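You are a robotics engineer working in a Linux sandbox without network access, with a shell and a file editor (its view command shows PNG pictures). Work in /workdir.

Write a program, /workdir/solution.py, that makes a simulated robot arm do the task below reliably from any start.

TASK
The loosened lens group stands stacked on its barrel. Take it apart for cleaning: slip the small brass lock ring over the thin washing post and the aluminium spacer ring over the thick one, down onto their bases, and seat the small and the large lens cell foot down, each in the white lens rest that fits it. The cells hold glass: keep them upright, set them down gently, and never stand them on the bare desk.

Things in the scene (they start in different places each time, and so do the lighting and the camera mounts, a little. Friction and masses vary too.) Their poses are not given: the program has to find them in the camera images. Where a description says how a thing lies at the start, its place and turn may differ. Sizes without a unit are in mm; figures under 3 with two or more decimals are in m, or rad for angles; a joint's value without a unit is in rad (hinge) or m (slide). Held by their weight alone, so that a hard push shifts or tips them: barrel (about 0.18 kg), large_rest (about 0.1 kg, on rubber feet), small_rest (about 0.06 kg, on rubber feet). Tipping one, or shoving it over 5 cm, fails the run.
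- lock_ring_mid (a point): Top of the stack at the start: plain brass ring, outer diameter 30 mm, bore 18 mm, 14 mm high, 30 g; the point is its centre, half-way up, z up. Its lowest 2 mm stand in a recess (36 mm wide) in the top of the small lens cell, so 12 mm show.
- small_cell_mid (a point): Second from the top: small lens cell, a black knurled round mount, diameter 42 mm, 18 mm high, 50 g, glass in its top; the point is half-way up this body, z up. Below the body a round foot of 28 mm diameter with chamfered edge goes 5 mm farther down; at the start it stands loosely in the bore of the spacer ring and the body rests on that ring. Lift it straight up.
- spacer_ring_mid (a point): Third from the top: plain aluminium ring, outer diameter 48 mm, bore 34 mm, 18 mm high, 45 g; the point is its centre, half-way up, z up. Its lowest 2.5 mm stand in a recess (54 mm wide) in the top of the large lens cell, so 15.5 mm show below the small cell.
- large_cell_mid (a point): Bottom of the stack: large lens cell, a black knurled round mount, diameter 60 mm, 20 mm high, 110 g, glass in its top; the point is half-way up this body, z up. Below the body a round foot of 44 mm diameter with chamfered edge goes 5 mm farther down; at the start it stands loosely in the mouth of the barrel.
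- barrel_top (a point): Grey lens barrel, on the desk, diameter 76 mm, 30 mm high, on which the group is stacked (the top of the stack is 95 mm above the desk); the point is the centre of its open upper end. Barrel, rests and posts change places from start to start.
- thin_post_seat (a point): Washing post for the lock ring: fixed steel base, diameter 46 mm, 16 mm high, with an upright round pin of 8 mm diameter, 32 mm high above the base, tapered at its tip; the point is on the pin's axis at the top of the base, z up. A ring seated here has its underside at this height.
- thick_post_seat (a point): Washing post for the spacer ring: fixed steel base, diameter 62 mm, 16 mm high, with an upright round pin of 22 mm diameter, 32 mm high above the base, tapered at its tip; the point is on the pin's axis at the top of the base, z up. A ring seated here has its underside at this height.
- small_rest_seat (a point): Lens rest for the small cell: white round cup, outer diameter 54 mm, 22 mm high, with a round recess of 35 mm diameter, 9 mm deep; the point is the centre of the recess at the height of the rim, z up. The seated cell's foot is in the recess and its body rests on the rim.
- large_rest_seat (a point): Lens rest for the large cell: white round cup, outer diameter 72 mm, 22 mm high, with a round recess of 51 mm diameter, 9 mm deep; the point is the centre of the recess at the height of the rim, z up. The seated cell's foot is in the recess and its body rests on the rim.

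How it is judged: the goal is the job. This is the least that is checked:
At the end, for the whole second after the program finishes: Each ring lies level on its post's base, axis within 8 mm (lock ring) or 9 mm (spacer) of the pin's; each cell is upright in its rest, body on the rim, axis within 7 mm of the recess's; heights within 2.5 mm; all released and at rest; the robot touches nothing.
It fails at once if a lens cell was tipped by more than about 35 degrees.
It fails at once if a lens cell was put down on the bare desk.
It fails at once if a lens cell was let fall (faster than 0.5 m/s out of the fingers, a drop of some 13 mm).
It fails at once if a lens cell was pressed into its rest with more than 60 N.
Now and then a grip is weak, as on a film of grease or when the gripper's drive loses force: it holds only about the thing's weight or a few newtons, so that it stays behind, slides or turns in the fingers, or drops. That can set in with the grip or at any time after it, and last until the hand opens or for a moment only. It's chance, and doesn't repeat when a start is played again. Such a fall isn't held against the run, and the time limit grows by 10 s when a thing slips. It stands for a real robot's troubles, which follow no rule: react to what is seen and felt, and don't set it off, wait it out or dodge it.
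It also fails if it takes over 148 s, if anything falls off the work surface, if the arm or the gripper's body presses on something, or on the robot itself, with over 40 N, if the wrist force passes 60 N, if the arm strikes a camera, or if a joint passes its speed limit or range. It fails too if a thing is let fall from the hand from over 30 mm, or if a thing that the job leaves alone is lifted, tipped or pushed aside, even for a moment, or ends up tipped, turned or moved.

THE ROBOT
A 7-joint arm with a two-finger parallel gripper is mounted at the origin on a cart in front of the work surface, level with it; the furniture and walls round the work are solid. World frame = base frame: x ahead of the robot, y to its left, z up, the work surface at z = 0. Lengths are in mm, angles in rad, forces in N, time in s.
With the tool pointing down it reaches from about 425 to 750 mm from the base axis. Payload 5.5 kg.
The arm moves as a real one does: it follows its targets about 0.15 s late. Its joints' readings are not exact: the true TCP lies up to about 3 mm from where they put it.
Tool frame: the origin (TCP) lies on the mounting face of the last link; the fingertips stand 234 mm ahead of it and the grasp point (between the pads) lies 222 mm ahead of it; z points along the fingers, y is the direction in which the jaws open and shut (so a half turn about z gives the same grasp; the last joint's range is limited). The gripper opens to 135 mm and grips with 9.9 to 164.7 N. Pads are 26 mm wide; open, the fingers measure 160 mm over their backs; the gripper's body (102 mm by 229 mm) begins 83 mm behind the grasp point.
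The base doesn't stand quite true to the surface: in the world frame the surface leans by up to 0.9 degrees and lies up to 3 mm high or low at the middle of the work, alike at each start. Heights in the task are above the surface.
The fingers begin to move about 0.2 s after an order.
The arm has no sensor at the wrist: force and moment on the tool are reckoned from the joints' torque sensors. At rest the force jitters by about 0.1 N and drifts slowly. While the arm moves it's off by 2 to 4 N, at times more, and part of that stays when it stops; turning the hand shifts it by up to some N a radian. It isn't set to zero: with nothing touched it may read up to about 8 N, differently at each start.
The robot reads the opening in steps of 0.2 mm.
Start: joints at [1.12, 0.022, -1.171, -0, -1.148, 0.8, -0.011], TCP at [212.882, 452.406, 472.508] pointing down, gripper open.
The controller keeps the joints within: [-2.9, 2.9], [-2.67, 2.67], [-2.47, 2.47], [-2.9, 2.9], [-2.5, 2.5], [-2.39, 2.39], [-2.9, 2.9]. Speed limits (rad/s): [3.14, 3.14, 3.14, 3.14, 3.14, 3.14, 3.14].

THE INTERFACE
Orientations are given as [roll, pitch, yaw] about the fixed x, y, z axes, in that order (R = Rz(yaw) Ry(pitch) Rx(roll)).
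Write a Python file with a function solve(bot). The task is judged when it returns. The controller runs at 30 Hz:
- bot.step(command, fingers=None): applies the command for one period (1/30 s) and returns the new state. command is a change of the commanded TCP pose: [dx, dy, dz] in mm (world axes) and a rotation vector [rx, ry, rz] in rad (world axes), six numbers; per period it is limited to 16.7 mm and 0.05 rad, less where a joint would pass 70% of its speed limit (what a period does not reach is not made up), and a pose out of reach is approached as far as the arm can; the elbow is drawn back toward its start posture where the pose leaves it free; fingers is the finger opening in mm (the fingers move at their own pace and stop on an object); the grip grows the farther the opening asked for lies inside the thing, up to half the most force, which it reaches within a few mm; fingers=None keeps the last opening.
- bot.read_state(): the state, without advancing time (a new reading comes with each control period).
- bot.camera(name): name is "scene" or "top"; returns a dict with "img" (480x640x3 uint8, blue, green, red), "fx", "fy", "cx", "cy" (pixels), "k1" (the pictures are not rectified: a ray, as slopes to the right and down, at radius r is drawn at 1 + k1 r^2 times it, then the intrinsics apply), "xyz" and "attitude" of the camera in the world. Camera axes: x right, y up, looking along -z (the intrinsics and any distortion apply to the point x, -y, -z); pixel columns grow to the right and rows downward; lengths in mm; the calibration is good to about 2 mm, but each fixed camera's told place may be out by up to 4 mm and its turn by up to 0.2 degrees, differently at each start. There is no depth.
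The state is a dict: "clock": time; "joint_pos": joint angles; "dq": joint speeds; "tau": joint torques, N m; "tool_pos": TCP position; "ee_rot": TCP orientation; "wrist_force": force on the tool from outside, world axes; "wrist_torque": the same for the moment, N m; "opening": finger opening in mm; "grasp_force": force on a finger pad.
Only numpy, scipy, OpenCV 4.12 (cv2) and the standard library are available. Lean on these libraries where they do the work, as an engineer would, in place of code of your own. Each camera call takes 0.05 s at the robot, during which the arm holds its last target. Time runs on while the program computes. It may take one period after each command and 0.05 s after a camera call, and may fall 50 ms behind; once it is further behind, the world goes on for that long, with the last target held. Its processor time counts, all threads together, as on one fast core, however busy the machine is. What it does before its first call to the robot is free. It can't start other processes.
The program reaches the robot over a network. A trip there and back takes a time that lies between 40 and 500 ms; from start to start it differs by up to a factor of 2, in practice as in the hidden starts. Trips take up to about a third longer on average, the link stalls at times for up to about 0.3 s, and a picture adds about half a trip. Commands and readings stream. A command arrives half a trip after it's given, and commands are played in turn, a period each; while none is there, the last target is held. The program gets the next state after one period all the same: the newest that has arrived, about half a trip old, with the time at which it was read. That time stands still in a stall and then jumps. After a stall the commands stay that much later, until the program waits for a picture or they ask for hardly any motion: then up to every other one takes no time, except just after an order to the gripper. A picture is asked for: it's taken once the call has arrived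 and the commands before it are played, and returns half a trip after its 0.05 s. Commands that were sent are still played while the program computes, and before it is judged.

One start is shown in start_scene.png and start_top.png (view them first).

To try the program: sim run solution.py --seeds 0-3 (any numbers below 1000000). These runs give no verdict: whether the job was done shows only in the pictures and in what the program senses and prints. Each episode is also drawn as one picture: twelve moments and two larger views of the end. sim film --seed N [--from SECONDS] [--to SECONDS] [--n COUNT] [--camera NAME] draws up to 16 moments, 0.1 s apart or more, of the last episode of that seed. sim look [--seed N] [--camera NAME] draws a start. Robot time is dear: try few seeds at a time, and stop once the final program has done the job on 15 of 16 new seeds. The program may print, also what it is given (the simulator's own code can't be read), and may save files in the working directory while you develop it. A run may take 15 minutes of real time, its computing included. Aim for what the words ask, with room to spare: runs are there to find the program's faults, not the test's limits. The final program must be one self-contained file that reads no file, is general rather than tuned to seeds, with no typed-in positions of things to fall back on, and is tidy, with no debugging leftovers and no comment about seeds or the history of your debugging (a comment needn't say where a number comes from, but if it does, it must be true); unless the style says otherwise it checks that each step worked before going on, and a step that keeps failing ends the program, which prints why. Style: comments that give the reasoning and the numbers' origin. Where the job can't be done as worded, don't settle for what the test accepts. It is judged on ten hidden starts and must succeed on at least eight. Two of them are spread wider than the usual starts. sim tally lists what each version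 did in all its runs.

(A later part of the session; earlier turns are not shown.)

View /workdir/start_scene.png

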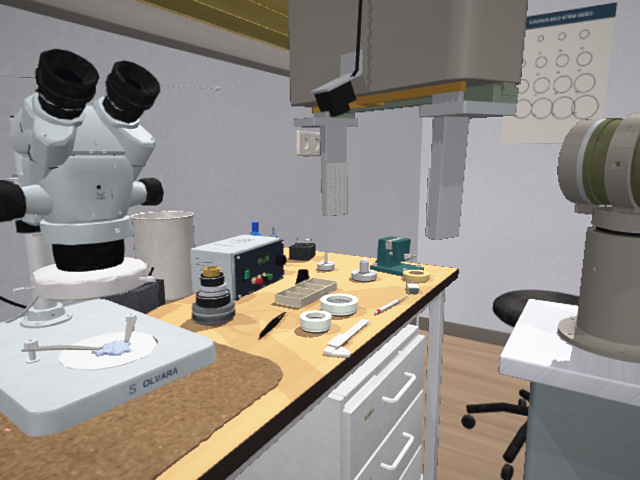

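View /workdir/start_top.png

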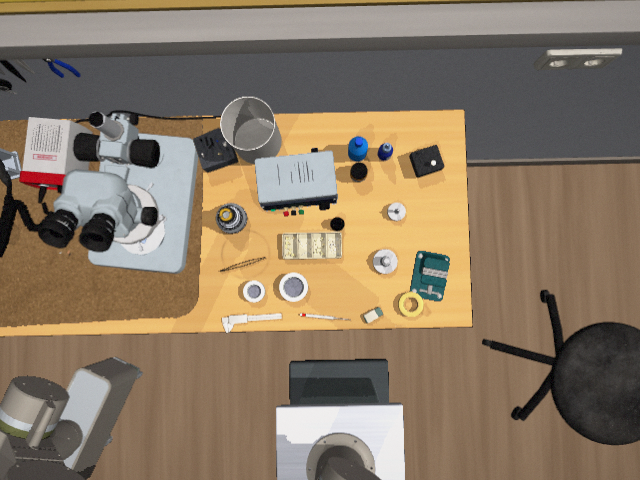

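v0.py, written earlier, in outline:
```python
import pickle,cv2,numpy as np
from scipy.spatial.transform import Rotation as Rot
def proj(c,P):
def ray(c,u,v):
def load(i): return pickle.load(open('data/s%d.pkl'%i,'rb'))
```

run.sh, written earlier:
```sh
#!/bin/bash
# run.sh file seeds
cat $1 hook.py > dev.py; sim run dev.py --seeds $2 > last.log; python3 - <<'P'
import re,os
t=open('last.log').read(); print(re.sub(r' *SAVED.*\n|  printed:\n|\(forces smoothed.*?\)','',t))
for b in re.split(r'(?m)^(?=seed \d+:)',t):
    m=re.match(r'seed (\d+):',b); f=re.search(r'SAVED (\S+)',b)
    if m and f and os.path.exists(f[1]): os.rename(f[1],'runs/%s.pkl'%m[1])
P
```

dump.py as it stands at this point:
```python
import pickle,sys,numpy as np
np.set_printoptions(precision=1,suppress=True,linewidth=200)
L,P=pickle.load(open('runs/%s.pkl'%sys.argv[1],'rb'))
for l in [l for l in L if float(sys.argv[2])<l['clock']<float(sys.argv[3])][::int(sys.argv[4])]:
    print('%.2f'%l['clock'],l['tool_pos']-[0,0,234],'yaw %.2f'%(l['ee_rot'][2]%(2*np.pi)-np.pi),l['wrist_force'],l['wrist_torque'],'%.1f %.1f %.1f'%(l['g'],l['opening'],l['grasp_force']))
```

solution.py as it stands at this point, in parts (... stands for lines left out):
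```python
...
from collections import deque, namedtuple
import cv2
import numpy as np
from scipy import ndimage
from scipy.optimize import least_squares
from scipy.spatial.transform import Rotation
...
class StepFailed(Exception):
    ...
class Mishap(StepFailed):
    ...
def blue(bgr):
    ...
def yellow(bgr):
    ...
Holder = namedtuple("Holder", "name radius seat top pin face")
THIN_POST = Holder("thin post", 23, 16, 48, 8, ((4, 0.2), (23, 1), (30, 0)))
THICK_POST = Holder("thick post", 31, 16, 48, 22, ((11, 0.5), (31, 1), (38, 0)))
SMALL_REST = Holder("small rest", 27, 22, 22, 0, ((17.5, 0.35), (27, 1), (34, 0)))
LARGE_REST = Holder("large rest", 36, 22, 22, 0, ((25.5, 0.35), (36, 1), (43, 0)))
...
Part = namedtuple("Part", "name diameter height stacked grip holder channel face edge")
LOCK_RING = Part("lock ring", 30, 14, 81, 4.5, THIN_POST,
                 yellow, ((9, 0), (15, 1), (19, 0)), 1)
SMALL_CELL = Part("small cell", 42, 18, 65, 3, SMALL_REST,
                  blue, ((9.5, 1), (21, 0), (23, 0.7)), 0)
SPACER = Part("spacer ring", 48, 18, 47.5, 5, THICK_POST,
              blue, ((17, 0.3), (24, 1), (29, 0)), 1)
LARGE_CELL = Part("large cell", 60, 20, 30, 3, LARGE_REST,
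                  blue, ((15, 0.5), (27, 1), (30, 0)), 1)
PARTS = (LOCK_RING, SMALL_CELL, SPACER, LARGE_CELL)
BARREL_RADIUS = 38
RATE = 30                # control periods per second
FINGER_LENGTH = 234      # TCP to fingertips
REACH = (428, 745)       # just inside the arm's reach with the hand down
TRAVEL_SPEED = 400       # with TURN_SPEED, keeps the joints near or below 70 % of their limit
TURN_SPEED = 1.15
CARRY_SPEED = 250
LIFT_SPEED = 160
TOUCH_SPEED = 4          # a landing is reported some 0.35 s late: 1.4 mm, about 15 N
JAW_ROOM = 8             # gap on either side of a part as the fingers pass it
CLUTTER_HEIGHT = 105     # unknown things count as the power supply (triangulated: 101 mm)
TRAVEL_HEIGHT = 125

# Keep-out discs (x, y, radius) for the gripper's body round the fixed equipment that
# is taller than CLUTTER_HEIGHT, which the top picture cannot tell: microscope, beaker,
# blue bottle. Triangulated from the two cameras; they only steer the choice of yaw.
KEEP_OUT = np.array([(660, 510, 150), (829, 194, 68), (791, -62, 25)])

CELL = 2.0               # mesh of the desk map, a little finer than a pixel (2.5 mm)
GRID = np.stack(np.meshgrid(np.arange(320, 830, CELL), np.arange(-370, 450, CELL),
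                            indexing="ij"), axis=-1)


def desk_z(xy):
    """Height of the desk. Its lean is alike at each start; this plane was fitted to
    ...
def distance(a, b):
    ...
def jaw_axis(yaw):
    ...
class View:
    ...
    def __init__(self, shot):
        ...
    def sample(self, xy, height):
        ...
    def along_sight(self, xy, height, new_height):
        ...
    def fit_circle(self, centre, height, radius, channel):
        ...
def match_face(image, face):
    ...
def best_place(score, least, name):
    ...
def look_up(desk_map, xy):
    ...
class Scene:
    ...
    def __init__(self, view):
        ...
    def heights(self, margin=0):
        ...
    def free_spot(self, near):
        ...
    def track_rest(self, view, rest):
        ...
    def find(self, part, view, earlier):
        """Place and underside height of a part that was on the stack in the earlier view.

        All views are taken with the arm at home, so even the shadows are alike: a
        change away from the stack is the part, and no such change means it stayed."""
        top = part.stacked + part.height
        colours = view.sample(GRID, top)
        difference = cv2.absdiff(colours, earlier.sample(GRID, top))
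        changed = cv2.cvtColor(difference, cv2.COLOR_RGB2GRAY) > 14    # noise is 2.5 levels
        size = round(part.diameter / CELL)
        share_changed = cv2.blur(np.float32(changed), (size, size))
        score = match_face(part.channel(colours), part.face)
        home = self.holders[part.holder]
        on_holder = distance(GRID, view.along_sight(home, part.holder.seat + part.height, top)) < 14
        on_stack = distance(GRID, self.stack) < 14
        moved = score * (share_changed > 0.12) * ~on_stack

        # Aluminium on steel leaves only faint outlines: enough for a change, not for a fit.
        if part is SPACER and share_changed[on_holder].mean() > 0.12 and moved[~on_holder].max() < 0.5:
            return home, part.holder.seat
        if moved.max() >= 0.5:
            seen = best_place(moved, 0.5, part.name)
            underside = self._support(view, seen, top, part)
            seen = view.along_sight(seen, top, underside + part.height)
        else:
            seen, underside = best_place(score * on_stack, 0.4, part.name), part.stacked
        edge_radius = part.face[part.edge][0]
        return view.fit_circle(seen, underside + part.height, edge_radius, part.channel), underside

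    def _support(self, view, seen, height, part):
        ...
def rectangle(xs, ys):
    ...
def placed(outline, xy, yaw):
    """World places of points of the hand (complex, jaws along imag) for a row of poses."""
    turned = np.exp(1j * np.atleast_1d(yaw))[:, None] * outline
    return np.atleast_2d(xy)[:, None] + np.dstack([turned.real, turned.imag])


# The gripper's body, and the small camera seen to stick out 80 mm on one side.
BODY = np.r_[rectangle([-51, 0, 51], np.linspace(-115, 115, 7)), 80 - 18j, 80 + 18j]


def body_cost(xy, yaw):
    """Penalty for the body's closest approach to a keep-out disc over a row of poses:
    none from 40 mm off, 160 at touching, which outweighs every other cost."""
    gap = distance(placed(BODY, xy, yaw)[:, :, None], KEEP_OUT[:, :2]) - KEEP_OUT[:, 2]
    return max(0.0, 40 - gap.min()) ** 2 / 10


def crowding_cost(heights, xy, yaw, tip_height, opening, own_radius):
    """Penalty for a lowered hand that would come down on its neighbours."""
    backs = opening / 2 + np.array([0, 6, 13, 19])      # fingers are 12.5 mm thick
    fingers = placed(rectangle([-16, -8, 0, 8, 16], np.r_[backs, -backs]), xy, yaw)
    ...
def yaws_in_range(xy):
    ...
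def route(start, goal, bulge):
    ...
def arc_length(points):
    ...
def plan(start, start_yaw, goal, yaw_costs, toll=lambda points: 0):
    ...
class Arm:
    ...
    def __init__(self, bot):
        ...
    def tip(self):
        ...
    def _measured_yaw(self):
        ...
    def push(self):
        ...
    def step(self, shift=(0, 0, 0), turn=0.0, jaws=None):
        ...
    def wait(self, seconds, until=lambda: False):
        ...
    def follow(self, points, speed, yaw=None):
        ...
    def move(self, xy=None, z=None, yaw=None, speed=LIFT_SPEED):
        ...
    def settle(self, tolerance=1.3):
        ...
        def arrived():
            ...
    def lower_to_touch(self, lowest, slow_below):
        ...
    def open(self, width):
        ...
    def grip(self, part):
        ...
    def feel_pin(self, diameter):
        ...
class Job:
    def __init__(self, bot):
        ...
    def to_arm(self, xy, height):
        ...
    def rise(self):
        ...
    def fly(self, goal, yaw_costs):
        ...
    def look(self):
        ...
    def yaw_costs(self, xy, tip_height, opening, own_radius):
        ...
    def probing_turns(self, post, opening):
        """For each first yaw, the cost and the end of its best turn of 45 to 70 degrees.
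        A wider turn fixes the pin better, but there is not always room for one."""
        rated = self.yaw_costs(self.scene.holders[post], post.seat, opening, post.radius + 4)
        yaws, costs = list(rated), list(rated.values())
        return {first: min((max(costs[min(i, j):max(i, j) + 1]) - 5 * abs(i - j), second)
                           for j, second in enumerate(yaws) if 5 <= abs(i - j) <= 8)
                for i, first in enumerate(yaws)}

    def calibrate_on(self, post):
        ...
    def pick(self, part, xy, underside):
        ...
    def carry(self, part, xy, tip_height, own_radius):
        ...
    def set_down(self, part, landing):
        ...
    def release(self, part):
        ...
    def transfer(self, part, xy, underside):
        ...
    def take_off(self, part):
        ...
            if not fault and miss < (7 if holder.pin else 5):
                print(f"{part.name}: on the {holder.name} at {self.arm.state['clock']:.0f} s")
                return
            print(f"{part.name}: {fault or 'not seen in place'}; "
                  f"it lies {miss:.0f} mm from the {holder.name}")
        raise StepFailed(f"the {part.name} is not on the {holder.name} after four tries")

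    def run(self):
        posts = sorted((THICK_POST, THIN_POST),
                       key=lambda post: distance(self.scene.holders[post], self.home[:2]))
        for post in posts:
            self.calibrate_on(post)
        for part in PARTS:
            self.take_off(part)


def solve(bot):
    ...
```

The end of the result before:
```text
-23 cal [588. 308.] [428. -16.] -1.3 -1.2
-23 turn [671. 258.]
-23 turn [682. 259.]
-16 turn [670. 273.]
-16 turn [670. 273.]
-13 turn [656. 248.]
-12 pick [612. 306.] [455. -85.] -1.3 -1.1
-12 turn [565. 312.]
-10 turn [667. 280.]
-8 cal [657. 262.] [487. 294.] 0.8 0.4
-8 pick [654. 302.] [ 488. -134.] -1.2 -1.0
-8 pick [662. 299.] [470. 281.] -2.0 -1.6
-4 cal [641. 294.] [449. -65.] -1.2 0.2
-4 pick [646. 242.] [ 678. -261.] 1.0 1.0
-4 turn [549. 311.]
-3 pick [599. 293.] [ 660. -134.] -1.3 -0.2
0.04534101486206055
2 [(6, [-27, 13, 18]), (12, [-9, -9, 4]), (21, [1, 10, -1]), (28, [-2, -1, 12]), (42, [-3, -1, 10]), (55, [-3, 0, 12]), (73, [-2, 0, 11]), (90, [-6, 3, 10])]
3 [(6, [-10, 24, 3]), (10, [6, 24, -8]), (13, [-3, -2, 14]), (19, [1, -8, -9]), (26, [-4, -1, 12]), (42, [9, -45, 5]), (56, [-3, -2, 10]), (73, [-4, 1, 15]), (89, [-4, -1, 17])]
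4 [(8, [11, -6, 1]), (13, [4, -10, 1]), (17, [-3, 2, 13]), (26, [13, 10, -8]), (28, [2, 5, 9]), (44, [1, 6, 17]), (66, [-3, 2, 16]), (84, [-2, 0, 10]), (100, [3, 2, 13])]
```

```bash
cd /workdir; python3 dump.py 3 41.2 42.9 2; python3 - <<'E'
import pickle,numpy as np
from scipy.ndimage import median_filter
for n in (2,3,4,5,6,7,12,13):
    L,P=pickle.load(open('/workdir/runs/%d.pkl'%n,'rb')); F=np.array([l['wrist_force'] for l in L]); d=np.linalg.norm(F-median_filter(F,(5,1)),axis=1)
    print(n,[(round(L[i]['clock'],2),round(d[i])) for i in np.where(d>6)[0]])
E
sim film --seed 3 --from 41 --to 42.5 --n 6
```

```text
41.23 [662.6 238.6  26.4] yaw -0.86 [ 0.5 -1.9 -0.6] [-0.1 -0.   0. ] 42.0 42.0 0.0
41.30 [662.2 238.5  33.4] yaw -0.86 [ 0.4 -1.7 -2.3] [-0.1 -0.  -0. ] 42.0 42.0 0.0
41.37 [662.3 238.5  43.4] yaw -0.86 [ 1.8 -1.9 -1.3] [-0.1 -0.1 -0. ] 42.0 42.0 0.0
41.43 [662.4 238.6  55.2] yaw -0.86 [ 1.2 -2.4 -0.8] [-0.1 -0.1 -0. ] 42.0 42.0 0.0
41.50 [662.6 238.6  67.1] yaw -0.86 [-0.6 -1.9 -0.2] [-0.1  0.   0.1] 42.0 42.0 0.0
41.57 [662.5 238.6  78.7] yaw -0.86 [ 1.1 -1.2  0.1] [-0.  -0.1 -0. ] 42.0 42.0 0.0
41.63 [662.5 238.6  89.9] yaw -0.86 [-0.6 -1.2  0.9] [-0.   0.1  0. ] 42.0 42.0 0.0
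41.70 [662.4 238.5 100.7] yaw -0.86 [-0.6 -2.5  0.4] [-0.1  0.   0.1] 42.0 42.0 0.0
41.77 [662.3 238.5 110.6] yaw -0.86 [ 0.5 -2.2  0.5] [-0.1 -0.   0. ] 42.0 42.0 0.0
41.83 [662.3 238.5 117.5] yaw -0.86 [ 0.6 -1.9  2.3] [-0. -0.  0.] 42.0 42.0 0.0
41.90 [662.2 238.5 122.9] yaw -0.86 [-0.  -2.3  2.3] [-0.1  0.   0. ] 42.0 42.0 0.0
41.97 [662.  238.4 124.7] yaw -0.86 [ 0.1 -2.4  1.5] [-0.1  0.   0.1] 42.0 42.0 0.0
42.03 [661.7 238.3 125.7] yaw -0.86 [ 0.7 -2.1 -0.8] [-0.1 -0.   0. ] 42.0 42.0 0.0
42.10 [659.5 238.  129. ] yaw -0.85 [ 3.9 -3.7  0.3] [-0.3 -0.4  0. ] 42.0 42.0 0.0
42.17 [651.6 240.1 131.8] yaw -0.82 [ 1.3 -3.5  0.4] [-0.2 -0.1  0. ] 42.0 42.0 0.0
42.23 [641.5 244.7 134.4] yaw -0.77 [ 1.9 -3.3 -1.9] [-0.2 -0.2  0. ] 42.0 42.0 0.0
42.30 [624.9 252.9 138.8] yaw -0.70 [ 3.  -1.1 -0. ] [-0.  -0.2 -0.1] 42.0 42.0 0.0
42.37 [608.5 261.1 143.2] yaw -0.62 [ 1.4 -1.1  0.9] [-0.  -0.1 -0. ] 42.0 42.0 0.0
42.42 [593.6 268.4 147.1] yaw -0.56 [ 0.3 -1.   0.4] [-0.  0.  0.] 42.0 42.0 0.0
42.50 [574.4 277.3 152.2] yaw -0.47 [  9.7 -43.9   6.7] [-5.7 -1.5 -1.7] 42.0 42.0 0.0
42.57 [557.5 284.3 156.6] yaw -0.40 [ 1.2 -1.6  0.6] [-0.1 -0.1  0. ] 42.0 42.0 0.0
42.63 [540.4 293.5 160.9] yaw -0.32 [ 0.7 -0.5  0.1] [ 0.  -0.1  0. ] 42.0 42.0 0.0
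42.70 [523.1 302.1 165.3] yaw -0.24 [ 0.6 -1.8  0.2] [-0.1 -0.   0.1] 42.0 42.0 0.0
42.76 [507.9 309.4 169.1] yaw -0.18 [ 1.7 -0.9  0.1] [-0.  -0.1  0. ] 42.0 42.0 0.0
42.83 [488.5 318.8 173.9] yaw -0.09 [ 1.1 -1.1 -0.8] [-0.  -0.1  0. ] 42.0 42.0 0.0
2 [(6.17, 6)]
3 [(42.5, 44)]
4 []
5 [(11.63, 7), (44.13, 47)]
6 []
7 [(19.75, 7)]
12 []
13 []
picture: /workdir/pics/part_1_3.png
```

```bash
cd /workdir; python3 - <<'E'
t=open('solution.py').read()
def rep(a,b):
    global t
    assert t.count(a)==1,a; t=t.replace(a,b)
def span(a,b,c):
    global t
    i=t.index(a); j=t.index(b,i); t=t[:i]+c+t[j:]
span("# Keep-out discs","CELL = 2.0",'''# Keep-out discs (x, y, radius) for the gripper's body, round the fixed equipment that
# is taller than CLUTTER_HEIGHT, which the top picture alone cannot tell. Triangulated
# from the two cameras; they only steer the choice of path and yaw.
KEEP_OUT = np.array([(620, 460, 82), (685, 460, 80), (750, 460, 78),    # microscope and knobs
                     (565, 455, 42),                                    # its nearer eyepiece
                     (829, 194, 65), (791, -62, 22)])                   # beaker, blue bottle

''')
rep("BODY = np.r_[rectangle([-51, 0, 51], np.linspace(-115, 115, 7)), 80 - 18j, 80 + 18j]","""BODY = np.r_[rectangle([-51, 51], np.linspace(-115, 115, 9)),
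             rectangle([-25, 0, 25], [-115, 115]), rectangle([80], [-18, 18])]""")
rep("45 to 70 degrees","25 to 70 degrees"); rep("if 5 <= abs(i - j) <= 8","if 3 <= abs(i - j) <= 8")
rep("- 5 * abs(i - j), second","+ 300 / abs(i - j), second")
open('solution.py','w').write(t)
E
python3 offplan.py
```

```text
-7 turn [667. 280.]
-5 cal [657. 262.] [487. 294.] 0.8 0.4
-4 turn [682. 259.]
-3 turn [671. 258.]
-2 pick [670. 273.] [ 513. -139.] -0.8 -0.7
-2 pick [670. 273.] [453. 159.] 2.3 1.7
0 carry [689. 252.] [565. 312.] 2.3 1.7
6 turn [662. 299.]
7 pick [654. 302.] [ 488. -134.] -1.4 -1.0
7 turn [656. 248.]
12 carry [453. 308.] [661. 284.] 1.2 1.9
12 turn [634. 240.]
12 turn [646. 242.]
13 carry [522. 193.] [664. 301.] 1.1 -1.5
14 cal [509. 320.] [438.  44.] 0.4 0.4
14 carry [467.  13.] [672. 263.] 1.1 2.0
0.08725690841674805
```

```bash
cd /workdir; python3 - <<'E'
t=open('solution.py').read()
def rep(a,b):
    global t
    assert t.count(a)==1,a; t=t.replace(a,b)
def span(a,b,c):
    global t
    i=t.index(a); j=t.index(b,i); t=t[:i]+c+t[j:]
rep('''def body_cost(xy, yaw):
    """Penalty for the body's closest approach to a keep-out disc over a row of poses:
    none from 40 mm off, 160 at touching, which outweighs every other cost."""
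    gap = distance(placed(BODY, xy, yaw)[:, :, None], KEEP_OUT[:, :2]) - KEEP_OUT[:, 2]
    return max(0.0, 40 - gap.min()) ** 2 / 10
''','''def body_gap(xy, yaw):
    """The body's closest approach to a keep-out disc over a row of poses."""
    return (distance(placed(BODY, xy, yaw)[:, :, None], KEEP_OUT[:, :2]) - KEEP_OUT[:, 2]).min()


def body_cost(xy, yaw):
    """Nothing from 40 mm off, then so steep that no detour or turn is dearer than a touch."""
    return max(0.0, 40 - body_gap(xy, yaw)) ** 3 / 150
''')
span("    def run(self):","        for part in PARTS",'''    def room_to_turn(self, post):
        """The gap the body can keep at a post during the smallest probing turn."""
        xy = self.scene.holders[post]
        return max(body_gap(xy, yaw + np.linspace(0, 0.45, 4)) for yaw in yaws_in_range(xy)[:-3])

    def run(self):
        # One post already gives the bulk of the correction, so a hemmed-in one is left out.
        posts = (THICK_POST, THIN_POST)
        roomy = [post for post in posts if self.room_to_turn(post) > 10]
        for post in sorted(roomy or [max(posts, key=self.room_to_turn)],
                           key=lambda post: distance(self.scene.holders[post], self.home[:2])):
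            self.calibrate_on(post)
''')
open('solution.py','w').write(t)
E
./run.sh solution.py 3,5,18
cat > inject.py <<'E'

_sd=Job.set_down; _n={}
def _f(s,part,landing):
    _n[part.name]=_n.get(part.name,0)+1
    if _n[part.name]==1 and part.holder.pin: return 30.   # pretend the pin blocked the ring
    return _sd(s,part,landing)
Job.set_down=_f
E
cat solution.py inject.py > inj.py; ./run.sh inj.py 15
```

```text
seed 3: ran (94.62 s, 0.22 s of it while the program computed)
  peaks : {'wrist_N': 23.18, 'joint_speed': 0.54}
    cal [662.7 233.8] [-1.   4.4 -0.2] t15
     | cal [427.5 -42.8] [-1.3  5.1 -0.1] t28
     | early -0.5 grip 26 | seen [ 0.6 -0.5] 16 | lock ring: on the thin post at 45 s
    early -0.2 grip 49 | seen [0.7 0.5] 22 | small cell: on the small rest at 59 s
    early -0.1 grip 54 | seen [0. 0.] 16 | spacer ring: on the thick post at 77 s
    early 0.3 grip 54 | seen [ 0.9 -0.1] 22 | large cell: on the large rest at 93 s
    Done: all four parts are in place.
seed 5: ran (95.83 s, 0.28 s of it while the program computed)
  peaks : {'wrist_N': 29.21, 'joint_speed': 0.43}
    cal [536.8 284. ] [-1.2  0.9 -0.1] t18
     | cal [632.3 282.7] [-0.9  1.5 -0.1] t30
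     | early -0.5 grip 41 | seen [ 0.2 -1.1] 16 | lock ring: on the thin post at 49 s
    early -0.2 grip 48 | seen [-0.1 -0.9] 22 | small cell: on the small rest at 63 s
    early 0.0 grip 25 | seen [0. 0.] 16 | spacer ring: on the thick post at 80 s
    early 0.4 grip 51 | seen [-1.6 -0.9] 22 | large cell: on the large rest at 94 s
    Done: all four parts are in place.
seed 18: ran (100.34 s, 0.23 s of it while the program computed)
  peaks : {'wrist_N': 13.06, 'joint_speed': 0.51}
    cal [460.8 164.5] [-2.9 -3.1 -0.1] t17
     | cal [549.4 211.7] [-2.6 -3.  -0.1] t29
     | early -0.5 grip 21 | seen [0.8 0.4] 16 | lock ring: on the thin post at 46 s
    early 0.1 grip 50 | seen [-0.7  1.2] 22 | small cell: on the small rest at 63 s
    early 0.1 grip 51 | seen [0. 0.] 16 | spacer ring: on the thick post at 82 s
    early 0.6 grip 53 | seen [0.3 1.6] 22 | large cell: on the large rest at 99 s
    Done: all four parts are in place.
seed 3 drawn, picture: /workdir/pics/film_32_3.png
seed 5 drawn, picture: /workdir/pics/film_32_5.png
seed 18 drawn, picture: /workdir/pics/film_32_18.png
3 run

seed 15: ran (138.48 s, 0.24 s of it while the program computed)
  peaks : {'wrist_N': 13.47, 'joint_speed': 0.36}
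    cal [507.1 223. ] [-0.3 -1.8 -0. ] t19
     | cal [ 576.1 -113.1] [-0.1 -1.1 -0.1] t32
     | early 30.0 grip 30 | early -0.4 grip 30 | seen [ 1.3 77.2] 0 | lock ring: it would not go over the pin and was laid aside to grip it anew; it lies 77 mm from the thin post
    early -0.1 grip 30 | seen [ 0.2 -0. ] 16 | lock ring: on the thin post at 66 s
    early -0.2 grip 49 | seen [0.7 0.2] 22 | small cell: on the small rest at 81 s
    early 30.0 grip 53 | early 0.1 grip 54 | seen [-84.4  -2.6] 0 | spacer ring: it would not go over the pin and was laid aside to grip it anew; it lies 84 mm from the thick post
    early -0.1 grip 54 | seen [0. 0.] 16 | spacer ring: on the thick post at 119 s
    early 0.6 grip 52 | seen [-0.5  0.6] 22 | large cell: on the large rest at 137 s
    Done: all four parts are in place.
seed 15 drawn, picture: /workdir/pics/film_33_15.png
1 run
```

```bash
cd /workdir; cat > inject.py <<'E'

_g=Arm.grip; _p=Job.pick; _n={}
def _f(s,part):
    _n[part.name]=_n.get(part.name,0)+1
    if _n[part.name]==1 and part is not LOCK_RING: s.move(z=s.goal[2]+7); s.settle()
    _g(s,part)
def _q(s,part,xy,u):
    r=_p(s,part,xy,u); return part.grip if _n[part.name]==1 else r
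Arm.grip=_f; Job.pick=_q
E
cat solution.py inject.py > inj.py; ./run.sh inj.py 11
python3 - <<'E'
from solution import *; import pickle,copy
rng=np.random.default_rng(1)
for n in (2,3,5,18,11):
    L,P=pickle.load(open('runs/%d.pkl'%n,'rb'))
    if len(P)!=5: continue
    from v0 import proj
    T=[View(p) for p in P]; s=Scene(T[0]); h=s.heights(30)
    for k,p in enumerate(PARTS):
        if p is SPACER: continue
        xy,u=s.find(p,T[k+1],T[k]); src=proj(P[0],[*xy,desk_z(xy)+u+p.height]); E=[]
        Y,X=np.mgrid[:480,:640]
        for _ in range(12):
            while 1:
                q=rng.uniform([420,-220],[680,300])
                if look_up(h,q[None])[0]==0: break
            dst=proj(P[0],[*q,desk_z(q)+p.height]); v=copy.copy(T[k+1]); im=v.image
            base=np.where((np.hypot(X-src[0],Y-src[1])<22)[...,None],T[k].image,im)
            sh=cv2.warpAffine(im,np.c_[np.eye(2),dst-src],(640,480)); a=np.clip(p.diameter/2/2.47+.3-np.hypot(X-dst[0],Y-dst[1]),0,1)[...,None]
            v.image=np.float32(base*(1-a)+sh*a)
            try: r,u2=s.find(p,v,T[k]); E.append(round(float(distance(r,q)),1))
            except StepFailed as e: E.append(str(e))
        print(n,p.name,E)
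E
```

```text
seed 11: ran (120.12 s, 0.23 s of it while the program computed)
  peaks : {'wrist_N': 24.95, 'joint_speed': 0.36}
    cal [424.1 259.3] [ 3.6  1.6 -0. ] t18
     | cal [495.2 -93.3] [ 4.2  2.3 -0.1] t33
     | early -0.7 grip 29 | seen [ 0.6 -0.6] 16 | lock ring: on the thin post at 50 s
    early -0.6 grip 45 | seen [-0.1  0.2] 22 | small cell: on the small rest at 67 s
    early 1.8 grip 24 | seen [0. 0.] 16 | spacer ring: on the thick post at 85 s
    early 8.1 grip 44 | seen [-0.1  0.5] 22 | large cell: it was not felt to land at the height of its seat; it lies 0 mm from the large rest
    early -0.0 grip 54 | seen [-0.2  0. ] 22 | large cell: on the large rest at 118 s
    Done: all four parts are in place.
seed 11 drawn, picture: /workdir/pics/film_34_11.png
1 run

2 lock ring ['cannot see the lock ring (best match 0.26)', 0.3, 0.3, 'cannot see the lock ring (best match 0.26)', 0.3, 0.3, 'cannot see the lock ring (best match 0.26)', 'cannot see the lock ring (best match 0.26)', 'cannot see the lock ring (best match 0.26)', 'cannot see the lock ring (best match 0.26)', 0.4, 0.3]
2 small cell [0.3, 0.4, 0.1, 0.2, 0.2, 0.3, 0.3, 0.2, 0.2, 0.3, 0.2, 0.2]
2 large cell [0.2, 0.2, 0.2, 0.2, 0.3, 0.1, 0.1, 0.3, 0.3, 0.3, 0.2, 0.3]
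3 lock ring ['cannot see the lock ring (best match 0.16)', 'cannot see the lock ring (best match 0.16)', 'cannot see the lock ring (best match 0.16)', 'cannot see the lock ring (best match 0.16)', 'cannot see the lock ring (best match 0.16)', 'cannot see the lock ring (best match 0.16)', 'cannot see the lock ring (best match 0.16)', 'cannot see the lock ring (best match 0.16)', 'cannot see the lock ring (best match 0.16)', 'cannot see the lock ring (best match 0.16)', 'cannot see the lock ring (best match 0.16)', 'cannot see the lock ring (best match 0.16)']
3 small cell [0.2, 0.3, 0.3, 0.2, 0.3, 0.2, 0.3, 0.3, 0.1, 0.2, 0.2, 0.4]
3 large cell [0.2, 0.3, 0.4, 0.1, 0.4, 0.2, 0.2, 0.3, 0.2, 0.3, 0.2, 0.1]
5 lock ring [0.2, 0.2, 0.1, 0.1, 0.1, 0.2, 0.2, 0.3, 0.1, 0.2, 0.1, 0.2]
5 small cell [0.3, 0.3, 0.2, 0.3, 0.4, 0.2, 0.2, 0.4, 0.2, 0.2, 0.2, 0.3]
5 large cell [0.3, 0.2, 0.1, 0.3, 0.2, 0.1, 0.3, 0.3, 0.3, 0.2, 0.2, 0.2]
18 lock ring ['cannot see the lock ring (best match 0.14)', 0.0, 0.1, 0.2, 0.1, 'cannot see the lock ring (best match 0.14)', 0.1, 'cannot see the lock ring (best match 0.14)', 'cannot see the lock ring (best match 0.14)', 'cannot see the lock ring (best match 0.14)', 0.0, 0.1]
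18 small cell [0.1, 0.1, 0.1, 0.1, 0.0, 0.1, 0.1, 0.2, 0.3, 0.1, 0.1, 0.2]
18 large cell [0.3, 0.3, 0.2, 0.0, 0.2, 0.3, 0.2, 0.2, 0.2, 0.1, 0.1, 0.2]
```

```bash
cd /workdir; python3 dump.py 11 52.5 64 6 | cut -c1-110; python3 - <<'E'
import solution as S
from solution import *; import pickle
bp=S.best_place
def best(score,least,name):
    p=bp(score,least,name); print('%s %.2f/%.2f'%(name[:7],score.max(),(score*(distance(GRID,p)>30)).max()),end=' '); return p
L,P=pickle.load(open('runs/15.pkl','rb'));T=[View(p) for p in P]; s=Scene(T[0]);S.best_place=best
print(s.find(LOCK_RING,T[1],T[0]),s.find(SPACER,T[4],T[3]))
E
```

```text
52.52 [655.6 -93.4 126.4] yaw 0.90 [ 0.4  0.8 -2.9] [-0.  -0.3 -0.1] 58.0 58.0 0.0
52.69 [660.8 -97.4 125.8] yaw 0.90 [-1.5  1.3 -2.3] [ 0.1 -0.1 -0.1] 58.0 58.0 0.0
52.92 [661.4 -99.3 125.8] yaw 0.90 [-1.6  0.9 -1.6] [ 0.1 -0.1 -0.1] 58.0 58.0 0.0
53.11 [ 661.5 -100.   125.4] yaw 0.89 [-1.5  0.9 -1.4] [ 0.1 -0.  -0.1] 58.0 58.0 0.0
53.32 [ 661.6 -100.2  111.4] yaw 0.89 [-1.7  0.2 -0.5] [ 0.  -0.1 -0.1] 58.0 58.0 0.0
53.52 [ 661.5 -100.2   91.2] yaw 0.89 [-3.1  0.4  0. ] [-0.  -0.1 -0.2] 58.0 58.0 0.0
53.58 [ 661.5 -100.2   85.6] yaw 0.89 [-2.4  0.9 -0.6] [ 0.  -0.  -0.1] 58.0 58.0 0.0
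53.92 [661.6 -99.8  72.3] yaw 0.89 [-2.2  1.6 -1.1] [ 0.  -0.1 -0.1] 58.0 58.0 0.0
54.12 [661.7 -99.8  72.2] yaw 0.89 [-2.2  1.6 -1. ] [ 0.  -0.1 -0.1] 58.0 58.0 0.0
54.31 [661.7 -99.8  72.3] yaw 0.89 [-2.2  1.7 -1. ] [ 0.  -0.1 -0.1] 58.0 58.0 0.0
54.51 [ 662.6 -100.    75.8] yaw 0.89 [-1.9  1.1 -0.4] [ 0.  -0.1 -0.1] 58.0 58.0 0.0
54.71 [662.  -99.9  77.3] yaw 0.89 [-1.7  0.4 -0.5] [ 0.  -0.  -0.1] 58.0 58.0 0.0
54.92 [661.8 -99.9  77.9] yaw 0.89 [-1.8  0.6 -0.6] [ 0.  -0.  -0.1] 54.7 58.0 0.0
55.12 [661.7 -99.8  78.1] yaw 0.89 [-1.8  0.7 -0.7] [ 0.  -0.1 -0.1] 49.7 58.0 0.0
55.33 [661.6 -99.8  78.2] yaw 0.89 [-1.9  0.7 -0.6] [ 0.  -0.  -0.1] 44.7 53.4 0.0
55.52 [661.6 -99.8  78.3] yaw 0.89 [-1.9  0.8 -0.7] [ 0.  -0.  -0.1] 40.0 48.8 0.0
55.70 [661.6 -99.8  78.3] yaw 0.89 [-1.6  0.7 -0.7] [ 0.  -0.1 -0.1] 40.0 44.1 0.0
55.92 [661.5 -99.8  78.4] yaw 0.89 [-1.7  0.6 -1.2] [ 0.  -0.1 -0.1] 40.0 40.9 38.9
56.12 [661.5 -99.8  78.4] yaw 0.89 [-1.7  0.7 -1. ] [ 0.  -0.1 -0.1] 40.0 41.8 5.3
56.33 [661.9 -99.9  80.1] yaw 0.89 [-1.6  0.9 -2.2] [ 0.1 -0.1 -0.1] 40.0 41.6 5.3
56.51 [661.7 -99.8  91.2] yaw 0.90 [-2.1  0.9 -1.6] [ 0.  -0.1 -0.1] 40.0 41.4 5.3
56.72 [661.7 -99.8 108.1] yaw 0.89 [-1.3  0.7 -0.5] [ 0.  -0.  -0.1] 40.0 41.4 5.3
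56.92 [661.6 -99.8 123.9] yaw 0.90 [-2.5  0.3 -1.3] [ 0.  -0.1 -0.1] 40.0 41.4 5.3
57.12 [661.6 -99.8 135.8] yaw 0.90 [-2.1  0.3 -0.1] [ 0.  -0.1 -0.1] 40.0 41.4 5.3
57.32 [661.5 -99.8 137.6] yaw 0.90 [-1.   1.3 -2.1] [ 0.  -0.1 -0.1] 40.0 41.4 5.3
57.52 [ 643.9 -107.3  140.9] yaw 0.90 [-0.7  1.4 -0.7] [ 0.  -0.2 -0.1] 40.0 41.4 5.3
57.72 [ 600.2 -119.4  141.4] yaw 0.90 [-1.9  1.  -1.3] [-0.1 -0.1 -0.1] 40.0 41.4 5.3
57.92 [ 553.2 -111.   141.6] yaw 0.90 [-2.3 -0.2 -1.7] [-0.1 -0.  -0.1] 40.0 41.4 5.3
58.10 [516.5 -85.6 141.6] yaw 0.89 [-1.8 -0.  -1.7] [ 0.1 -0.  -0.1] 40.0 41.4 5.3
58.32 [476.8 -49.5 141.6] yaw 0.89 [-1.8  1.1 -0.7] [-0.1  0.  -0.1] 40.0 41.4 5.3
58.51 [454.3  -9.2 141.6] yaw 0.89 [-1.7  0.3 -1.6] [ 0.   0.1 -0. ] 40.0 41.4 5.3
58.71 [451.3  37.8 140.9] yaw 0.90 [-2.6  0.7 -1. ] [ 0.1  0.2 -0. ] 40.0 41.4 5.3
58.91 [458.5  64.2 140.1] yaw 0.90 [-2.5  1.  -0.9] [ 0.2 -0.1 -0.2] 40.0 41.4 5.3
59.12 [460.1  68.6 138.3] yaw 0.90 [-2.2  0.2 -0.9] [ 0.  -0.  -0.1] 40.0 41.4 5.3
59.31 [461.1  69.5 137.5] yaw 0.90 [-2.6  0.1 -0.5] [ 0.  -0.  -0.1] 40.0 41.4 5.3
59.51 [461.   69.8 123.1] yaw 0.90 [-1.5  0.7 -1.6] [ 0.1 -0.1 -0.1] 40.0 41.4 5.3
59.72 [460.9  69.9 102. ] yaw 0.90 [-1.7  0.8  0.1] [-0.  -0.  -0.1] 40.0 41.4 5.3
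59.92 [460.9  69.9  82.1] yaw 0.90 [-1.4  0.9 -1.4] [ 0.  -0.  -0.1] 40.0 41.4 5.3
60.10 [460.9  69.9  64.1] yaw 0.90 [-1.1  0.9 -0.9] [ 0.  -0.  -0.1] 40.0 41.4 5.3
60.32 [460.9  69.9  46.7] yaw 0.90 [-2.2  1.3 -1.7] [ 0.  -0.  -0.1] 40.0 41.4 5.3
60.51 [460.9  69.9  43.6] yaw 0.90 [-2.4  0.7 -1. ] [ 0.  -0.  -0.1] 40.0 41.4 5.3
60.70 [461.   69.9  43.3] yaw 0.90 [-2.3  1.  -0.9] [ 0.  -0.1 -0.2] 40.0 41.4 5.3
60.92 [460.9  69.9  41.9] yaw 0.90 [-2.1  1.2 -1.1] [ 0.  -0.  -0.1] 40.0 41.4 5.3
61.11 [460.9  69.9  39.8] yaw 0.90 [-1.5  1.1 -0.9] [ 0.  -0.  -0.1] 40.0 41.4 5.3
61.32 [460.9  70.2  38.1] yaw 0.90 [-1.7  1.1 -0.4] [ 0.  -0.  -0.1] 40.0 41.4 5.3
61.51 [460.9  70.3  36.4] yaw 0.90 [-1.7  0.6  0.3] [-0.  -0.  -0.1] 40.0 41.4 5.3
61.72 [460.9  70.3  34.5] yaw 0.90 [-1.9  1.5  0.6] [-0.  -0.  -0.1] 40.0 41.6 5.3
61.92 [460.9  70.4  32.9] yaw 0.90 [-1.9  1.2  0.8] [-0.  -0.  -0.1] 40.0 41.6 5.3
62.12 [460.9  70.3  31.3] yaw 0.90 [-2.1  1.2  0.8] [-0.1 -0.1 -0.1] 40.0 41.8 5.3
62.32 [460.9  70.4  30.7] yaw 0.90 [-1.9  1.3  0.6] [-0.1 -0.1 -0.1] 40.0 41.8 5.3
62.51 [460.9  70.3  29.9] yaw 0.90 [-1.8  1.4  0.5] [-0.1 -0.1 -0.1] 40.0 41.8 5.3
62.72 [460.9  70.4  29.1] yaw 0.90 [-1.5  1.4  0.1] [-0.1 -0.1 -0.1] 40.0 41.8 5.3
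62.92 [460.9  70.4  28.3] yaw 0.90 [-1.   1.3 -0.5] [-0.1 -0.1 -0.1] 40.0 41.8 5.3
63.12 [460.9  70.3  27.5] yaw 0.90 [-1.1  0.9 -0.7] [-0.  -0.2 -0.1] 40.0 41.8 5.3
63.31 [460.9  70.3  27.2] yaw 0.90 [-3.6  1.4 10.1] [ 0.   0.5 -0.1] 40.0 41.0 46.8
63.52 [460.9  70.4  27.1] yaw 0.90 [-5.3  1.3 15.4] [ 0.   0.9 -0.1] 54.0 41.0 46.8
63.60 [460.9  70.3  27.2] yaw 0.90 [-5.3  1.4 15.4] [ 0.   0.9 -0.1] 54.0 41.0 46.8
63.89 [460.9  70.3  27.1] yaw 0.90 [-2.3  1.3 -1.4] [ 0.   0.  -0.1] 54.0 53.6 0.0
lock ri 0.68/0.10 spacer  0.82/0.17 (array([508.37163997, 300.25779595]), 0) (array([ 491.6784242 , -115.76062577]), 0)
```

```bash
cd /workdir; python3 - <<'E'
t=open('solution.py').read()
def rep(a,b):
    global t
    assert t.count(a)==1,a; t=t.replace(a,b)
rep('''        if part is SPACER and share_changed[on_holder].mean() > 0.12 and moved[~on_holder].max() < 0.5:
''','''        if (part is SPACER and share_changed[on_holder].mean() > 0.12
                and moved[~on_holder].max() < 0.5):
''')
rep('''        if moved.max() >= 0.5:
            seen = best_place(moved, 0.5, part.name)
''','''        # The next part in the stack can resemble this one, so a good match elsewhere wins.
        if moved.max() > min(0.5, score[on_stack].max()):
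            seen = best_place(moved, 0.3, part.name)
''')
open('solution.py','w').write(t)
E
./run.sh solution.py 100-107 | grep -v drawn
cat > knock.py <<'E'
import pickle,sys,numpy as np
from solution import body_gap
for n in sys.argv[1:]:
    L,P=pickle.load(open('runs/%s.pkl'%n,'rb')); F=np.array([l['wrist_force'] for l in L]); F-=np.median(F,0)
    free=np.array([l['grasp_force']==0 for l in L])
    weak=[round(l['clock']) for l in L if l['g'] in(28,40,46,58) and 0<l['grasp_force']<9]
    print(n,'force with pads free %.0f'%np.linalg.norm(F[free],axis=1).max(),'gap %.0f'%body_gap(np.array([l['tool_pos'][:2] for l in L]),np.array([l['ee_rot'][2]-np.pi for l in L])),'weak',sorted({w for w in weak if weak.count(w)>8}))
E
python3 knock.py 3 5 18 {100..107}
```

```text
seed 100: ran (125.05 s, 0.24 s of it while the program computed)
  peaks : {'wrist_N': 24.41, 'joint_speed': 0.47}
    cal [463.  208.4] [-0.3  6.6 -0.1] t15
     | cal [ 476.4 -133.3] [ 0.5  7.5 -0.1] t28
     | early None grip 13 | seen [-0.  -0.2] 16 | lock ring: it was not felt to land at the height of its seat; it lies 0 mm from the thin post
    early None grip 9 | seen [ 0.1 -1.2] 16 | lock ring: it was not felt to land at the height of its seat; it lies 1 mm from the thin post
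    early 0.0 grip 21 | seen [ 0.3 -1. ] 16 | lock ring: on the thin post at 72 s
    early 0.0 grip 48 | seen [-0.4  1. ] 22 | small cell: on the small rest at 88 s
    early 0.1 grip 56 | seen [0. 0.] 16 | spacer ring: on the thick post at 108 s
    early 0.4 grip 53 | seen [0.3 0.8] 22 | large cell: on the large rest at 123 s
    Done: all four parts are in place.
seed 101: ran (95.89 s, 0.26 s of it while the program computed)
  peaks : {'wrist_N': 31.26, 'joint_speed': 0.48}
    cal [639.2 255.1] [-2.4  1.  -0.2] t18
     | cal [ 476.6 -128.5] [-2.2  1.2  0. ] t30
     | early -0.3 grip 24 | seen [0.4 0.3] 16 | lock ring: on the thin post at 45 s
    early -0.0 grip 49 | seen [-0.2 -0.8] 22 | small cell: on the small rest at 60 s
    early 0.2 grip 47 | seen [0. 0.] 16 | spacer ring: on the thick post at 78 s
    early 0.5 grip 54 | seen [-1.3  0.2] 22 | large cell: on the large rest at 94 s
    Done: all four parts are in place.
seed 102: ran (96.14 s, 0.25 s of it while the program computed)
  peaks : {'wrist_N': 25.23, 'joint_speed': 0.44}
    cal [519.2 258.5] [-6.  -2.6  0.2] t17
     | cal [646.3 269.6] [-5.9 -2.4 -0.1] t29
     | early -0.4 grip 21 | seen [ 0.5 -0.1] 16 | lock ring: on the thin post at 47 s
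    early -0.1 grip 47 | seen [0.6 0.8] 22 | small cell: on the small rest at 60 s
    early 0.1 grip 30 | seen [0. 0.] 16 | spacer ring: on the thick post at 78 s
    early 0.7 grip 50 | seen [-0.8 -0.1] 22 | large cell: on the large rest at 94 s
    Done: all four parts are in place.
seed 103: ran (131.98 s, 0.25 s of it while the program computed)
  peaks : {'wrist_N': 25.83, 'joint_speed': 0.4}
    cal [470.4 -65. ] [-1.8 -6.9  0.1] t16
     | cal [ 658.5 -121.7] [-1.5 -7.2  0. ] t31
     | early -0.4 grip 40 | seen [-1.3  0.4] 16 | lock ring: on the thin post at 49 s
    early 2.1 grip 43 | seen [0.4 2.7] 22 | small cell: it was not felt to land at the height of its seat; it lies 3 mm from the small rest
    early -0.0 grip 47 | seen [ 1.3 -0.9] 22 | small cell: on the small rest at 84 s
    early None grip 26 | seen [0. 0.] 16 | spacer ring: it was not felt to land at the height of its seat; it lies 0 mm from the thick post
    early 0.0 grip 25 | seen [0. 0.] 16 | spacer ring: on the thick post at 117 s
    early 0.5 grip 50 | seen [1.1 0.5] 22 | large cell: on the large rest at 130 s
    Done: all four parts are in place.
seed 104: ran (93.49 s, 0.21 s of it while the program computed)
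  peaks : {'wrist_N': 18.22, 'joint_speed': 0.5}
    cal [636.7 248.2] [ 3.7  2.  -0.2] t15
     | cal [ 617.6 -100.8] [ 3.7  1.3 -0.1] t28
     | early -0.6 grip 37 | seen [-0.9  1.4] 16 | lock ring: on the thin post at 45 s
    early -0.3 grip 49 | seen [ 0.8 -0.3] 22 | small cell: on the small rest at 58 s
    early -0.0 grip 56 | seen [0. 0.] 16 | spacer ring: on the thick post at 77 s
    early 0.4 grip 49 | seen [ 0.1 -0.3] 22 | large cell: on the large rest at 92 s
    Done: all four parts are in place.
seed 105: ran (109.41 s, 0.25 s of it while the program computed)
  peaks : {'wrist_N': 15.03, 'joint_speed': 0.36}
    cal [428.9  15.9] [-4.7 -6.1 -0.1] t15
     | cal [465.3 -80.6] [-4.  -5.9 -0.1] t28
     | early -0.5 grip 45 | seen [0.9 0.6] 16 | lock ring: on the thin post at 43 s
    early -0.1 grip 49 | seen [1.1 0.7] 22 | small cell: on the small rest at 58 s
    early None grip 26 | seen [0. 0.] 16 | spacer ring: it was not felt to land at the height of its seat; it lies 0 mm from the thick post
    early -0.0 grip 45 | seen [0. 0.] 16 | spacer ring: on the thick post at 91 s
    early 0.4 grip 54 | seen [0.6 0.1] 22 | large cell: on the large rest at 108 s
    Done: all four parts are in place.
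seed 106: ran (125.67 s, 0.22 s of it while the program computed)
  peaks : {'wrist_N': 30.38, 'joint_speed': 0.41}
    cal [454.5 279.5] [ 0.3  3.3 -0.1] t19
     | cal [441.1 177.6] [ 0.3  3.4 -0.1] t32
     | early None grip 8 | seen [0.6 0. ] 16 | lock ring: it was not felt to land at the height of its seat; it lies 1 mm from the thin post
    early -0.0 grip 21 | seen [0.8 0.3] 16 | lock ring: on the thin post at 61 s
    early 4.4 grip 40 | seen [-0.7  0.7] 22 | small cell: it was not felt to land at the height of its seat; it lies 1 mm from the small rest
    early -0.0 grip 46 | seen [-0.7 -0.3] 22 | small cell: on the small rest at 91 s
    early 0.1 grip 44 | seen [0. 0.] 16 | spacer ring: on the thick post at 107 s
    early 0.5 grip 51 | seen [-1.2  0.3] 22 | large cell: on the large rest at 124 s
    Done: all four parts are in place.
seed 107: ran (115.27 s, 0.31 s of it while the program computed)
  peaks : {'wrist_N': 24.3, 'joint_speed': 0.39}
    cal [472.4 159.4] [-3.1  4.  -0.1] t16
     | cal [641. 277.] [-2.6  4.4 -0. ] t29
     | early None grip 20 | seen [ 0.1 -0.4] 16 | lock ring: it was not felt to land at the height of its seat; it lies 0 mm from the thin post
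    early 0.0 grip 31 | seen [ 0.6 -1.3] 16 | lock ring: on the thin post at 58 s
    early -0.2 grip 48 | seen [-0.4 -0.5] 22 | small cell: on the small rest at 73 s
    early -0.0 grip 45 | seen [0. 0.] 16 | spacer ring: on the thick post at 89 s
    seen [-109.6  393.2] 30 | large cell: it slipped out of the fingers; it lies 408 mm from the large rest
    early 0.5 grip 49 | seen [-0.7  0.4] 22 | large cell: on the large rest at 114 s
    Done: all four parts are in place.
8 run

3 force with pads free 5 gap 17 weak []
5 force with pads free 6 gap 23 weak []
18 force with pads free 6 gap 25 weak []
100 force with pads free 5 gap 27 weak []
101 force with pads free 5 gap 9 weak []
102 force with pads free 4 gap 11 weak []
103 force with pads free 5 gap 10 weak []
104 force with pads free 5 gap 7 weak []
105 force with pads free 6 gap 35 weak []
106 force with pads free 6 gap 36 weak [35, 36, 37, 38, 39, 40, 41, 42, 43, 44]
107 force with pads free 5 gap 15 weak [93]
```

```bash
cd /workdir; python3 - <<'E'
import pickle,numpy as np
np.set_printoptions(precision=1,suppress=True,linewidth=220)
for n,w,ks in ((100,28,(0,1,2)),(103,40,(0,)),(103,46,(0,)),(105,46,(0,)),(106,28,(0,)),(106,40,(0,)),(107,28,(0,))):
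    L,P=pickle.load(open('runs/%d.pkl'%n,'rb')); g=np.array([l['g'] for l in L])
    ends=[i for i in range(1000,len(L)-1) if g[i]==w and g[i+1]>w+5]
    for k in ks:
        e=ends[k]; s=e
        while g[s]==w:s-=1
        S=L[e-66:e+9:3]; print(n,w,k,'t %.1f'%L[e]['clock'])
        print(' z ',np.array([l['tool_pos'][2]-234 for l in S])); print(' Fz',np.array([l['wrist_force'][2] for l in S])); print(' G ',np.array([l['grasp_force'] for l in S])); print(' Gall',np.array([l['grasp_force'] for l in L[s+10:e:12]]));print(' open',np.array([l['opening'] for l in L[s+10:e:12]]))
E
```

```text
100 28 0 t 41.9
 z  [27.6 26.7 25.9 25.4 25.  24.7 24.2 23.8 23.6 23.  22.8 22.3 21.8 21.4 21.1 20.8 20.3 19.9 19.5 19.1 18.6 18.2 18.2 17.9 17.9]
 Fz [-1.6 -1.5 -1.3 -1.5 -1.8 -2.  -1.6 -1.3 -1.3 -1.7 -1.1 -1.2 -1.6 -1.4  0.5  0.3 -0.1  0.3  0.5  0.8  0.8  0.8  0.7  0.5  0.7]
 G  [13.3 13.3 13.3 13.3 13.3 13.3 13.3 13.3 13.3 13.3 13.3 13.3 13.3 13.3 13.3 13.4 13.3 13.3 13.3 13.3 13.3 13.3 13.3 13.3 13.3]
 Gall [37.2 13.4 13.3 13.3 13.3 13.3 13.3 13.3 13.3 13.3 13.3 13.3 13.3 13.3 13.3 13.3 13.3 13.3 13.3 13.3 13.3 13.3 13.3 13.3 13.3 13.3]
 open [29.3 30.  30.  30.  30.  30.  30.  30.  30.  30.  30.  30.  30.  30.  30.  30.  30.  30.  30.  30.  30.  30.  30.  30.  30.  30. ]
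100 28 1 t 56.0
 z  [26.4 25.7 25.3 25.1 24.8 24.6 24.3 24.  23.8 23.6 23.3 22.2 21.7 21.4 21.  20.6 20.2 19.7 19.4 19.  18.6 18.3 18.  18.  18. ]
 Fz [-0.9 -0.9 -1.2 -1.2 -0.9 -1.  -1.2 -1.1 -1.  -0.7 -1.1 -0.8  0.6  0.5  0.8  0.9  0.6  0.2  0.5  0.4  0.2 -0.1 -0.   0.2  0.1]
 G  [9.4 9.4 9.4 9.4 9.4 9.4 9.4 9.4 9.4 9.4 9.4 9.4 9.4 9.4 9.4 9.4 9.4 9.5 9.4 9.4 9.4 9.4 9.4 9.4 9.4]
 Gall [36.4  9.4  9.4  9.4  9.4  9.4  9.4  9.4  9.4  9.4  9.4]
 open [29.3 30.  30.  30.  30.  30.  30.  30.  30.  30.2 28.7]
100 28 2 t 69.3
 z  [26.3 26.6 26.6 26.6 26.6 26.6 26.5 26.6 26.6 26.4 25.7 25.4 25.1 24.9 24.6 24.3 24.1 23.9 23.4 22.9 22.1 21.9 21.8 21.9 21.9]
 Fz [-1.1 -1.  -1.  -1.  -1.1 -1.1 -1.1 -1.2 -1.2 -1.1 -1.  -1.  -1.3 -1.1 -1.1 -1.1 -1.2 -1.5 -1.5 -1.8 -2.1  5.5  8.7  8.8  8.8]
 G  [20.8 20.8 20.8 20.8 20.8 20.8 20.8 20.8 20.8 20.8 20.8 20.8 20.8 20.8 20.8 20.8 20.8 20.8 20.8 20.8 20.8 20.8 20.8 20.8 20.8]
 Gall [ 0.8 20.8 20.8 20.8 20.8 20.8 20.8 20.8 20.8]
 open [28.7 28.5 28.5 28.5 28.5 28.5 28.5 28.5 28.5]
103 40 0 t 61.1
 z  [41.7 41.3 41.2 40.9 39.8 38.8 37.9 36.9 36.  35.  33.9 33.  32.1 31.2 30.  29.2 28.8 28.6 28.2 27.9 27.7 27.6 27.5 27.6 27.5]
 Fz [ 0.7  1.4  1.3  1.9  1.   0.8  0.6  0.6  0.7  1.   0.9  0.7  0.7  1.   1.   0.4  0.5  0.5  0.5  2.   4.5  8.1 10.4 10.5 10.5]
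 G  [43.3 43.3 43.3 43.3 43.3 43.3 43.3 43.3 43.3 43.3 43.3 43.3 43.3 43.3 43.3 43.3 43.3 43.3 43.3 43.3 43.3 43.3 43.3 43.4 43.4]
 Gall [39.  47.   5.7 43.3 43.3 43.3 43.3 43.3 43.3 43.3 43.3 43.3 43.3 43.3 43.3 43.3 43.3 43.3 43.3 43.3]
 open [41.2 41.  41.8 41.  41.  41.  41.  41.  41.  41.  41.  41.  41.  41.  41.  41.  41.  41.  41.  41. ]
103 46 0 t 99.0
 z  [30.6 29.8 29.1 28.8 28.3 27.9 27.6 27.2 26.8 26.4 25.9 25.7 25.4 24.9 24.4 24.  23.6 23.2 22.8 22.4 22.4 21.7 21.5 21.4 21.3]
 Fz [1.  0.9 0.9 1.3 1.5 1.2 0.9 1.  0.9 0.9 0.9 3.8 4.  3.9 4.  3.8 3.4 3.6 3.4 3.5 3.5 4.1 4.  4.2 4.4]
 G  [24.4 24.4 24.4 24.4 24.4 24.4 24.4 24.4 24.4 24.4 24.4 24.5 24.7 25.  25.2 25.4 25.6 25.8 25.9 26.1 26.1 26.3 26.4 26.4 26.4]
 Gall [16.2 24.4 24.4 24.4 24.4 24.4 24.4 24.4 24.4 24.4 24.4 24.4 24.4 24.4 24.4 24.4 24.4 24.4 24.4 24.4 24.4 24.4 24.4 24.4 24.4 24.4 25.2 26. ]
 open [47.3 46.6 46.6 46.6 46.6 46.6 46.6 46.6 46.6 46.6 46.6 46.6 46.6 46.6 46.6 46.6 46.6 46.6 46.6 46.6 46.6 46.6 46.6 46.6 46.6 46.6 46.6 46.6]
105 46 0 t 73.2
 z  [30.5 29.6 28.9 28.5 28.2 27.9 27.4 27.  26.6 26.1 25.7 25.3 24.9 24.5 24.2 23.7 23.2 22.9 22.5 22.1 21.7 21.3 21.2 21.1 21.1]
 Fz [0.8 0.4 0.7 0.7 3.5 3.4 3.9 3.4 3.3 3.3 3.4 3.6 3.9 3.7 3.9 3.7 3.6 3.9 3.6 3.6 4.  3.9 3.8 3.9 3.9]
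 G  [22.8 22.8 22.8 22.8 23.  23.3 23.6 23.9 24.1 24.4 24.7 24.9 25.1 25.3 25.4 25.6 25.8 25.9 26.1 26.2 26.4 26.5 26.5 26.5 26.5]
 Gall [50.4 54.2 54.2 54.2  2.3 22.8 22.8 22.8 22.8 22.8 22.8 22.8 22.8 22.8 22.8 22.8 22.8 22.8 22.8 22.8 22.8 22.8 24.  24.9 25.7 26.3]
 open [47.3 47.3 47.3 47.3 46.7 46.6 46.6 46.6 46.6 46.6 46.6 46.6 46.6 46.6 46.6 46.6 46.6 46.6 46.6 46.6 46.6 46.6 46.6 46.6 46.6 46.6]
106 28 0 t 44.5
 z  [27.2 26.3 26.1 26.1 26.1 25.1 25.  24.7 24.3 23.9 23.5 23.1 22.7 22.4 22.  21.6 21.2 20.8 20.5 19.9 19.3 18.7 18.5 18.5 18.4]
 Fz [0.2 0.4 0.4 0.4 0.4 0.2 0.1 0.5 0.2 0.4 0.3 0.1 0.2 0.2 0.7 2.  2.  2.  2.1 1.8 1.6 1.5 1.4 1.4 1.4]
 G  [8.1 8.1 8.1 8.1 8.1 8.1 8.1 8.1 8.1 8.1 8.1 8.1 8.1 8.1 8.1 8.1 8.1 8.1 8.1 8.1 8.1 8.1 8.1 8.1 8.1]
 Gall [22.7  8.1  8.1  8.1  8.1  8.1  8.1  8.1  8.1  8.1  8.1  8.1  8.1  8.1  8.1  8.1  8.1  8.1  8.1  8.1  8.1  8.1  8.1  8.1  8.1]
 open [29.4 28.7 28.7 28.7 28.7 28.7 28.7 28.7 28.7 28.7 28.7 28.7 28.7 28.7 28.7 28.7 28.7 28.7 28.7 28.7 28.7 28.7 28.7 28.7 28.7]
106 40 0 t 70.9
 z  [95.1 85.9 76.1 65.  55.3 48.4 45.7 45.1 45.  44.6 43.9 42.8 41.6 40.9 39.8 38.9 37.9 37.  35.9 34.9 34.  33.7 33.7 33.7 33.7]
 Fz [ 1.3 -0.6 -0.2 -0.2  0.2 -0.1  0.2  0.3  0.1  0.2 -0.3 -0.   0.2  0.5  0.5  0.  -0.1 -0.1 -0.1  0.   0.1 13.3 16.6 16.4 16.5]
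 G  [39.6 39.6 39.6 39.6 39.6 39.6 39.6 39.6 39.6 39.6 39.6 39.6 39.6 39.6 39.6 39.6 39.6 39.6 39.6 39.6 39.6 39.8 39.8 39.8 39.8]
 Gall [ 0.  45.9  4.5 39.6 39.6 39.6 39.6 39.6 39.6 39.6 39.6 39.6 39.6 39.6 39.6]
 open [43.3 41.  41.8 40.9 40.9 40.9 40.9 40.9 40.9 40.9 40.9 40.9 40.9 40.9 40.9]
107 28 0 t 41.6
 z  [29.  28.  27.1 26.4 26.  25.7 25.3 24.9 24.5 24.1 23.7 23.2 22.7 22.3 22.1 21.7 21.3 20.9 20.4 20.  19.6 19.2 19.  19.  18.9]
 Fz [-1.3 -1.1 -0.5 -1.  -0.7 -0.9 -0.8 -0.4 -0.5 -0.6 -0.3 -0.   0.1  0.6  2.8  2.5  2.7  2.6  2.8  2.8  2.3  2.4  2.6  2.7  2.7]
 G  [20.  20.  20.  20.  20.  20.  20.  20.  20.  20.  20.  20.  20.  20.  20.  20.1 20.1 20.  20.1 20.1 20.1 20.1 20.  20.  20.1]
 Gall [22.5 20.8 20.8 20.8 20.  20.  20.  20.  20.  20.  20.  20.  20.  20.  20.  20.  20.  20.  20.  20.  20.  20.  20.1 20.1]
 open [29.1 28.5 28.5 28.5 28.5 28.5 28.5 28.5 28.5 28.5 28.5 28.5 28.5 28.5 28.5 28.5 28.5 28.5 28.5 28.5 28.5 28.5 28.5 28.5]
```

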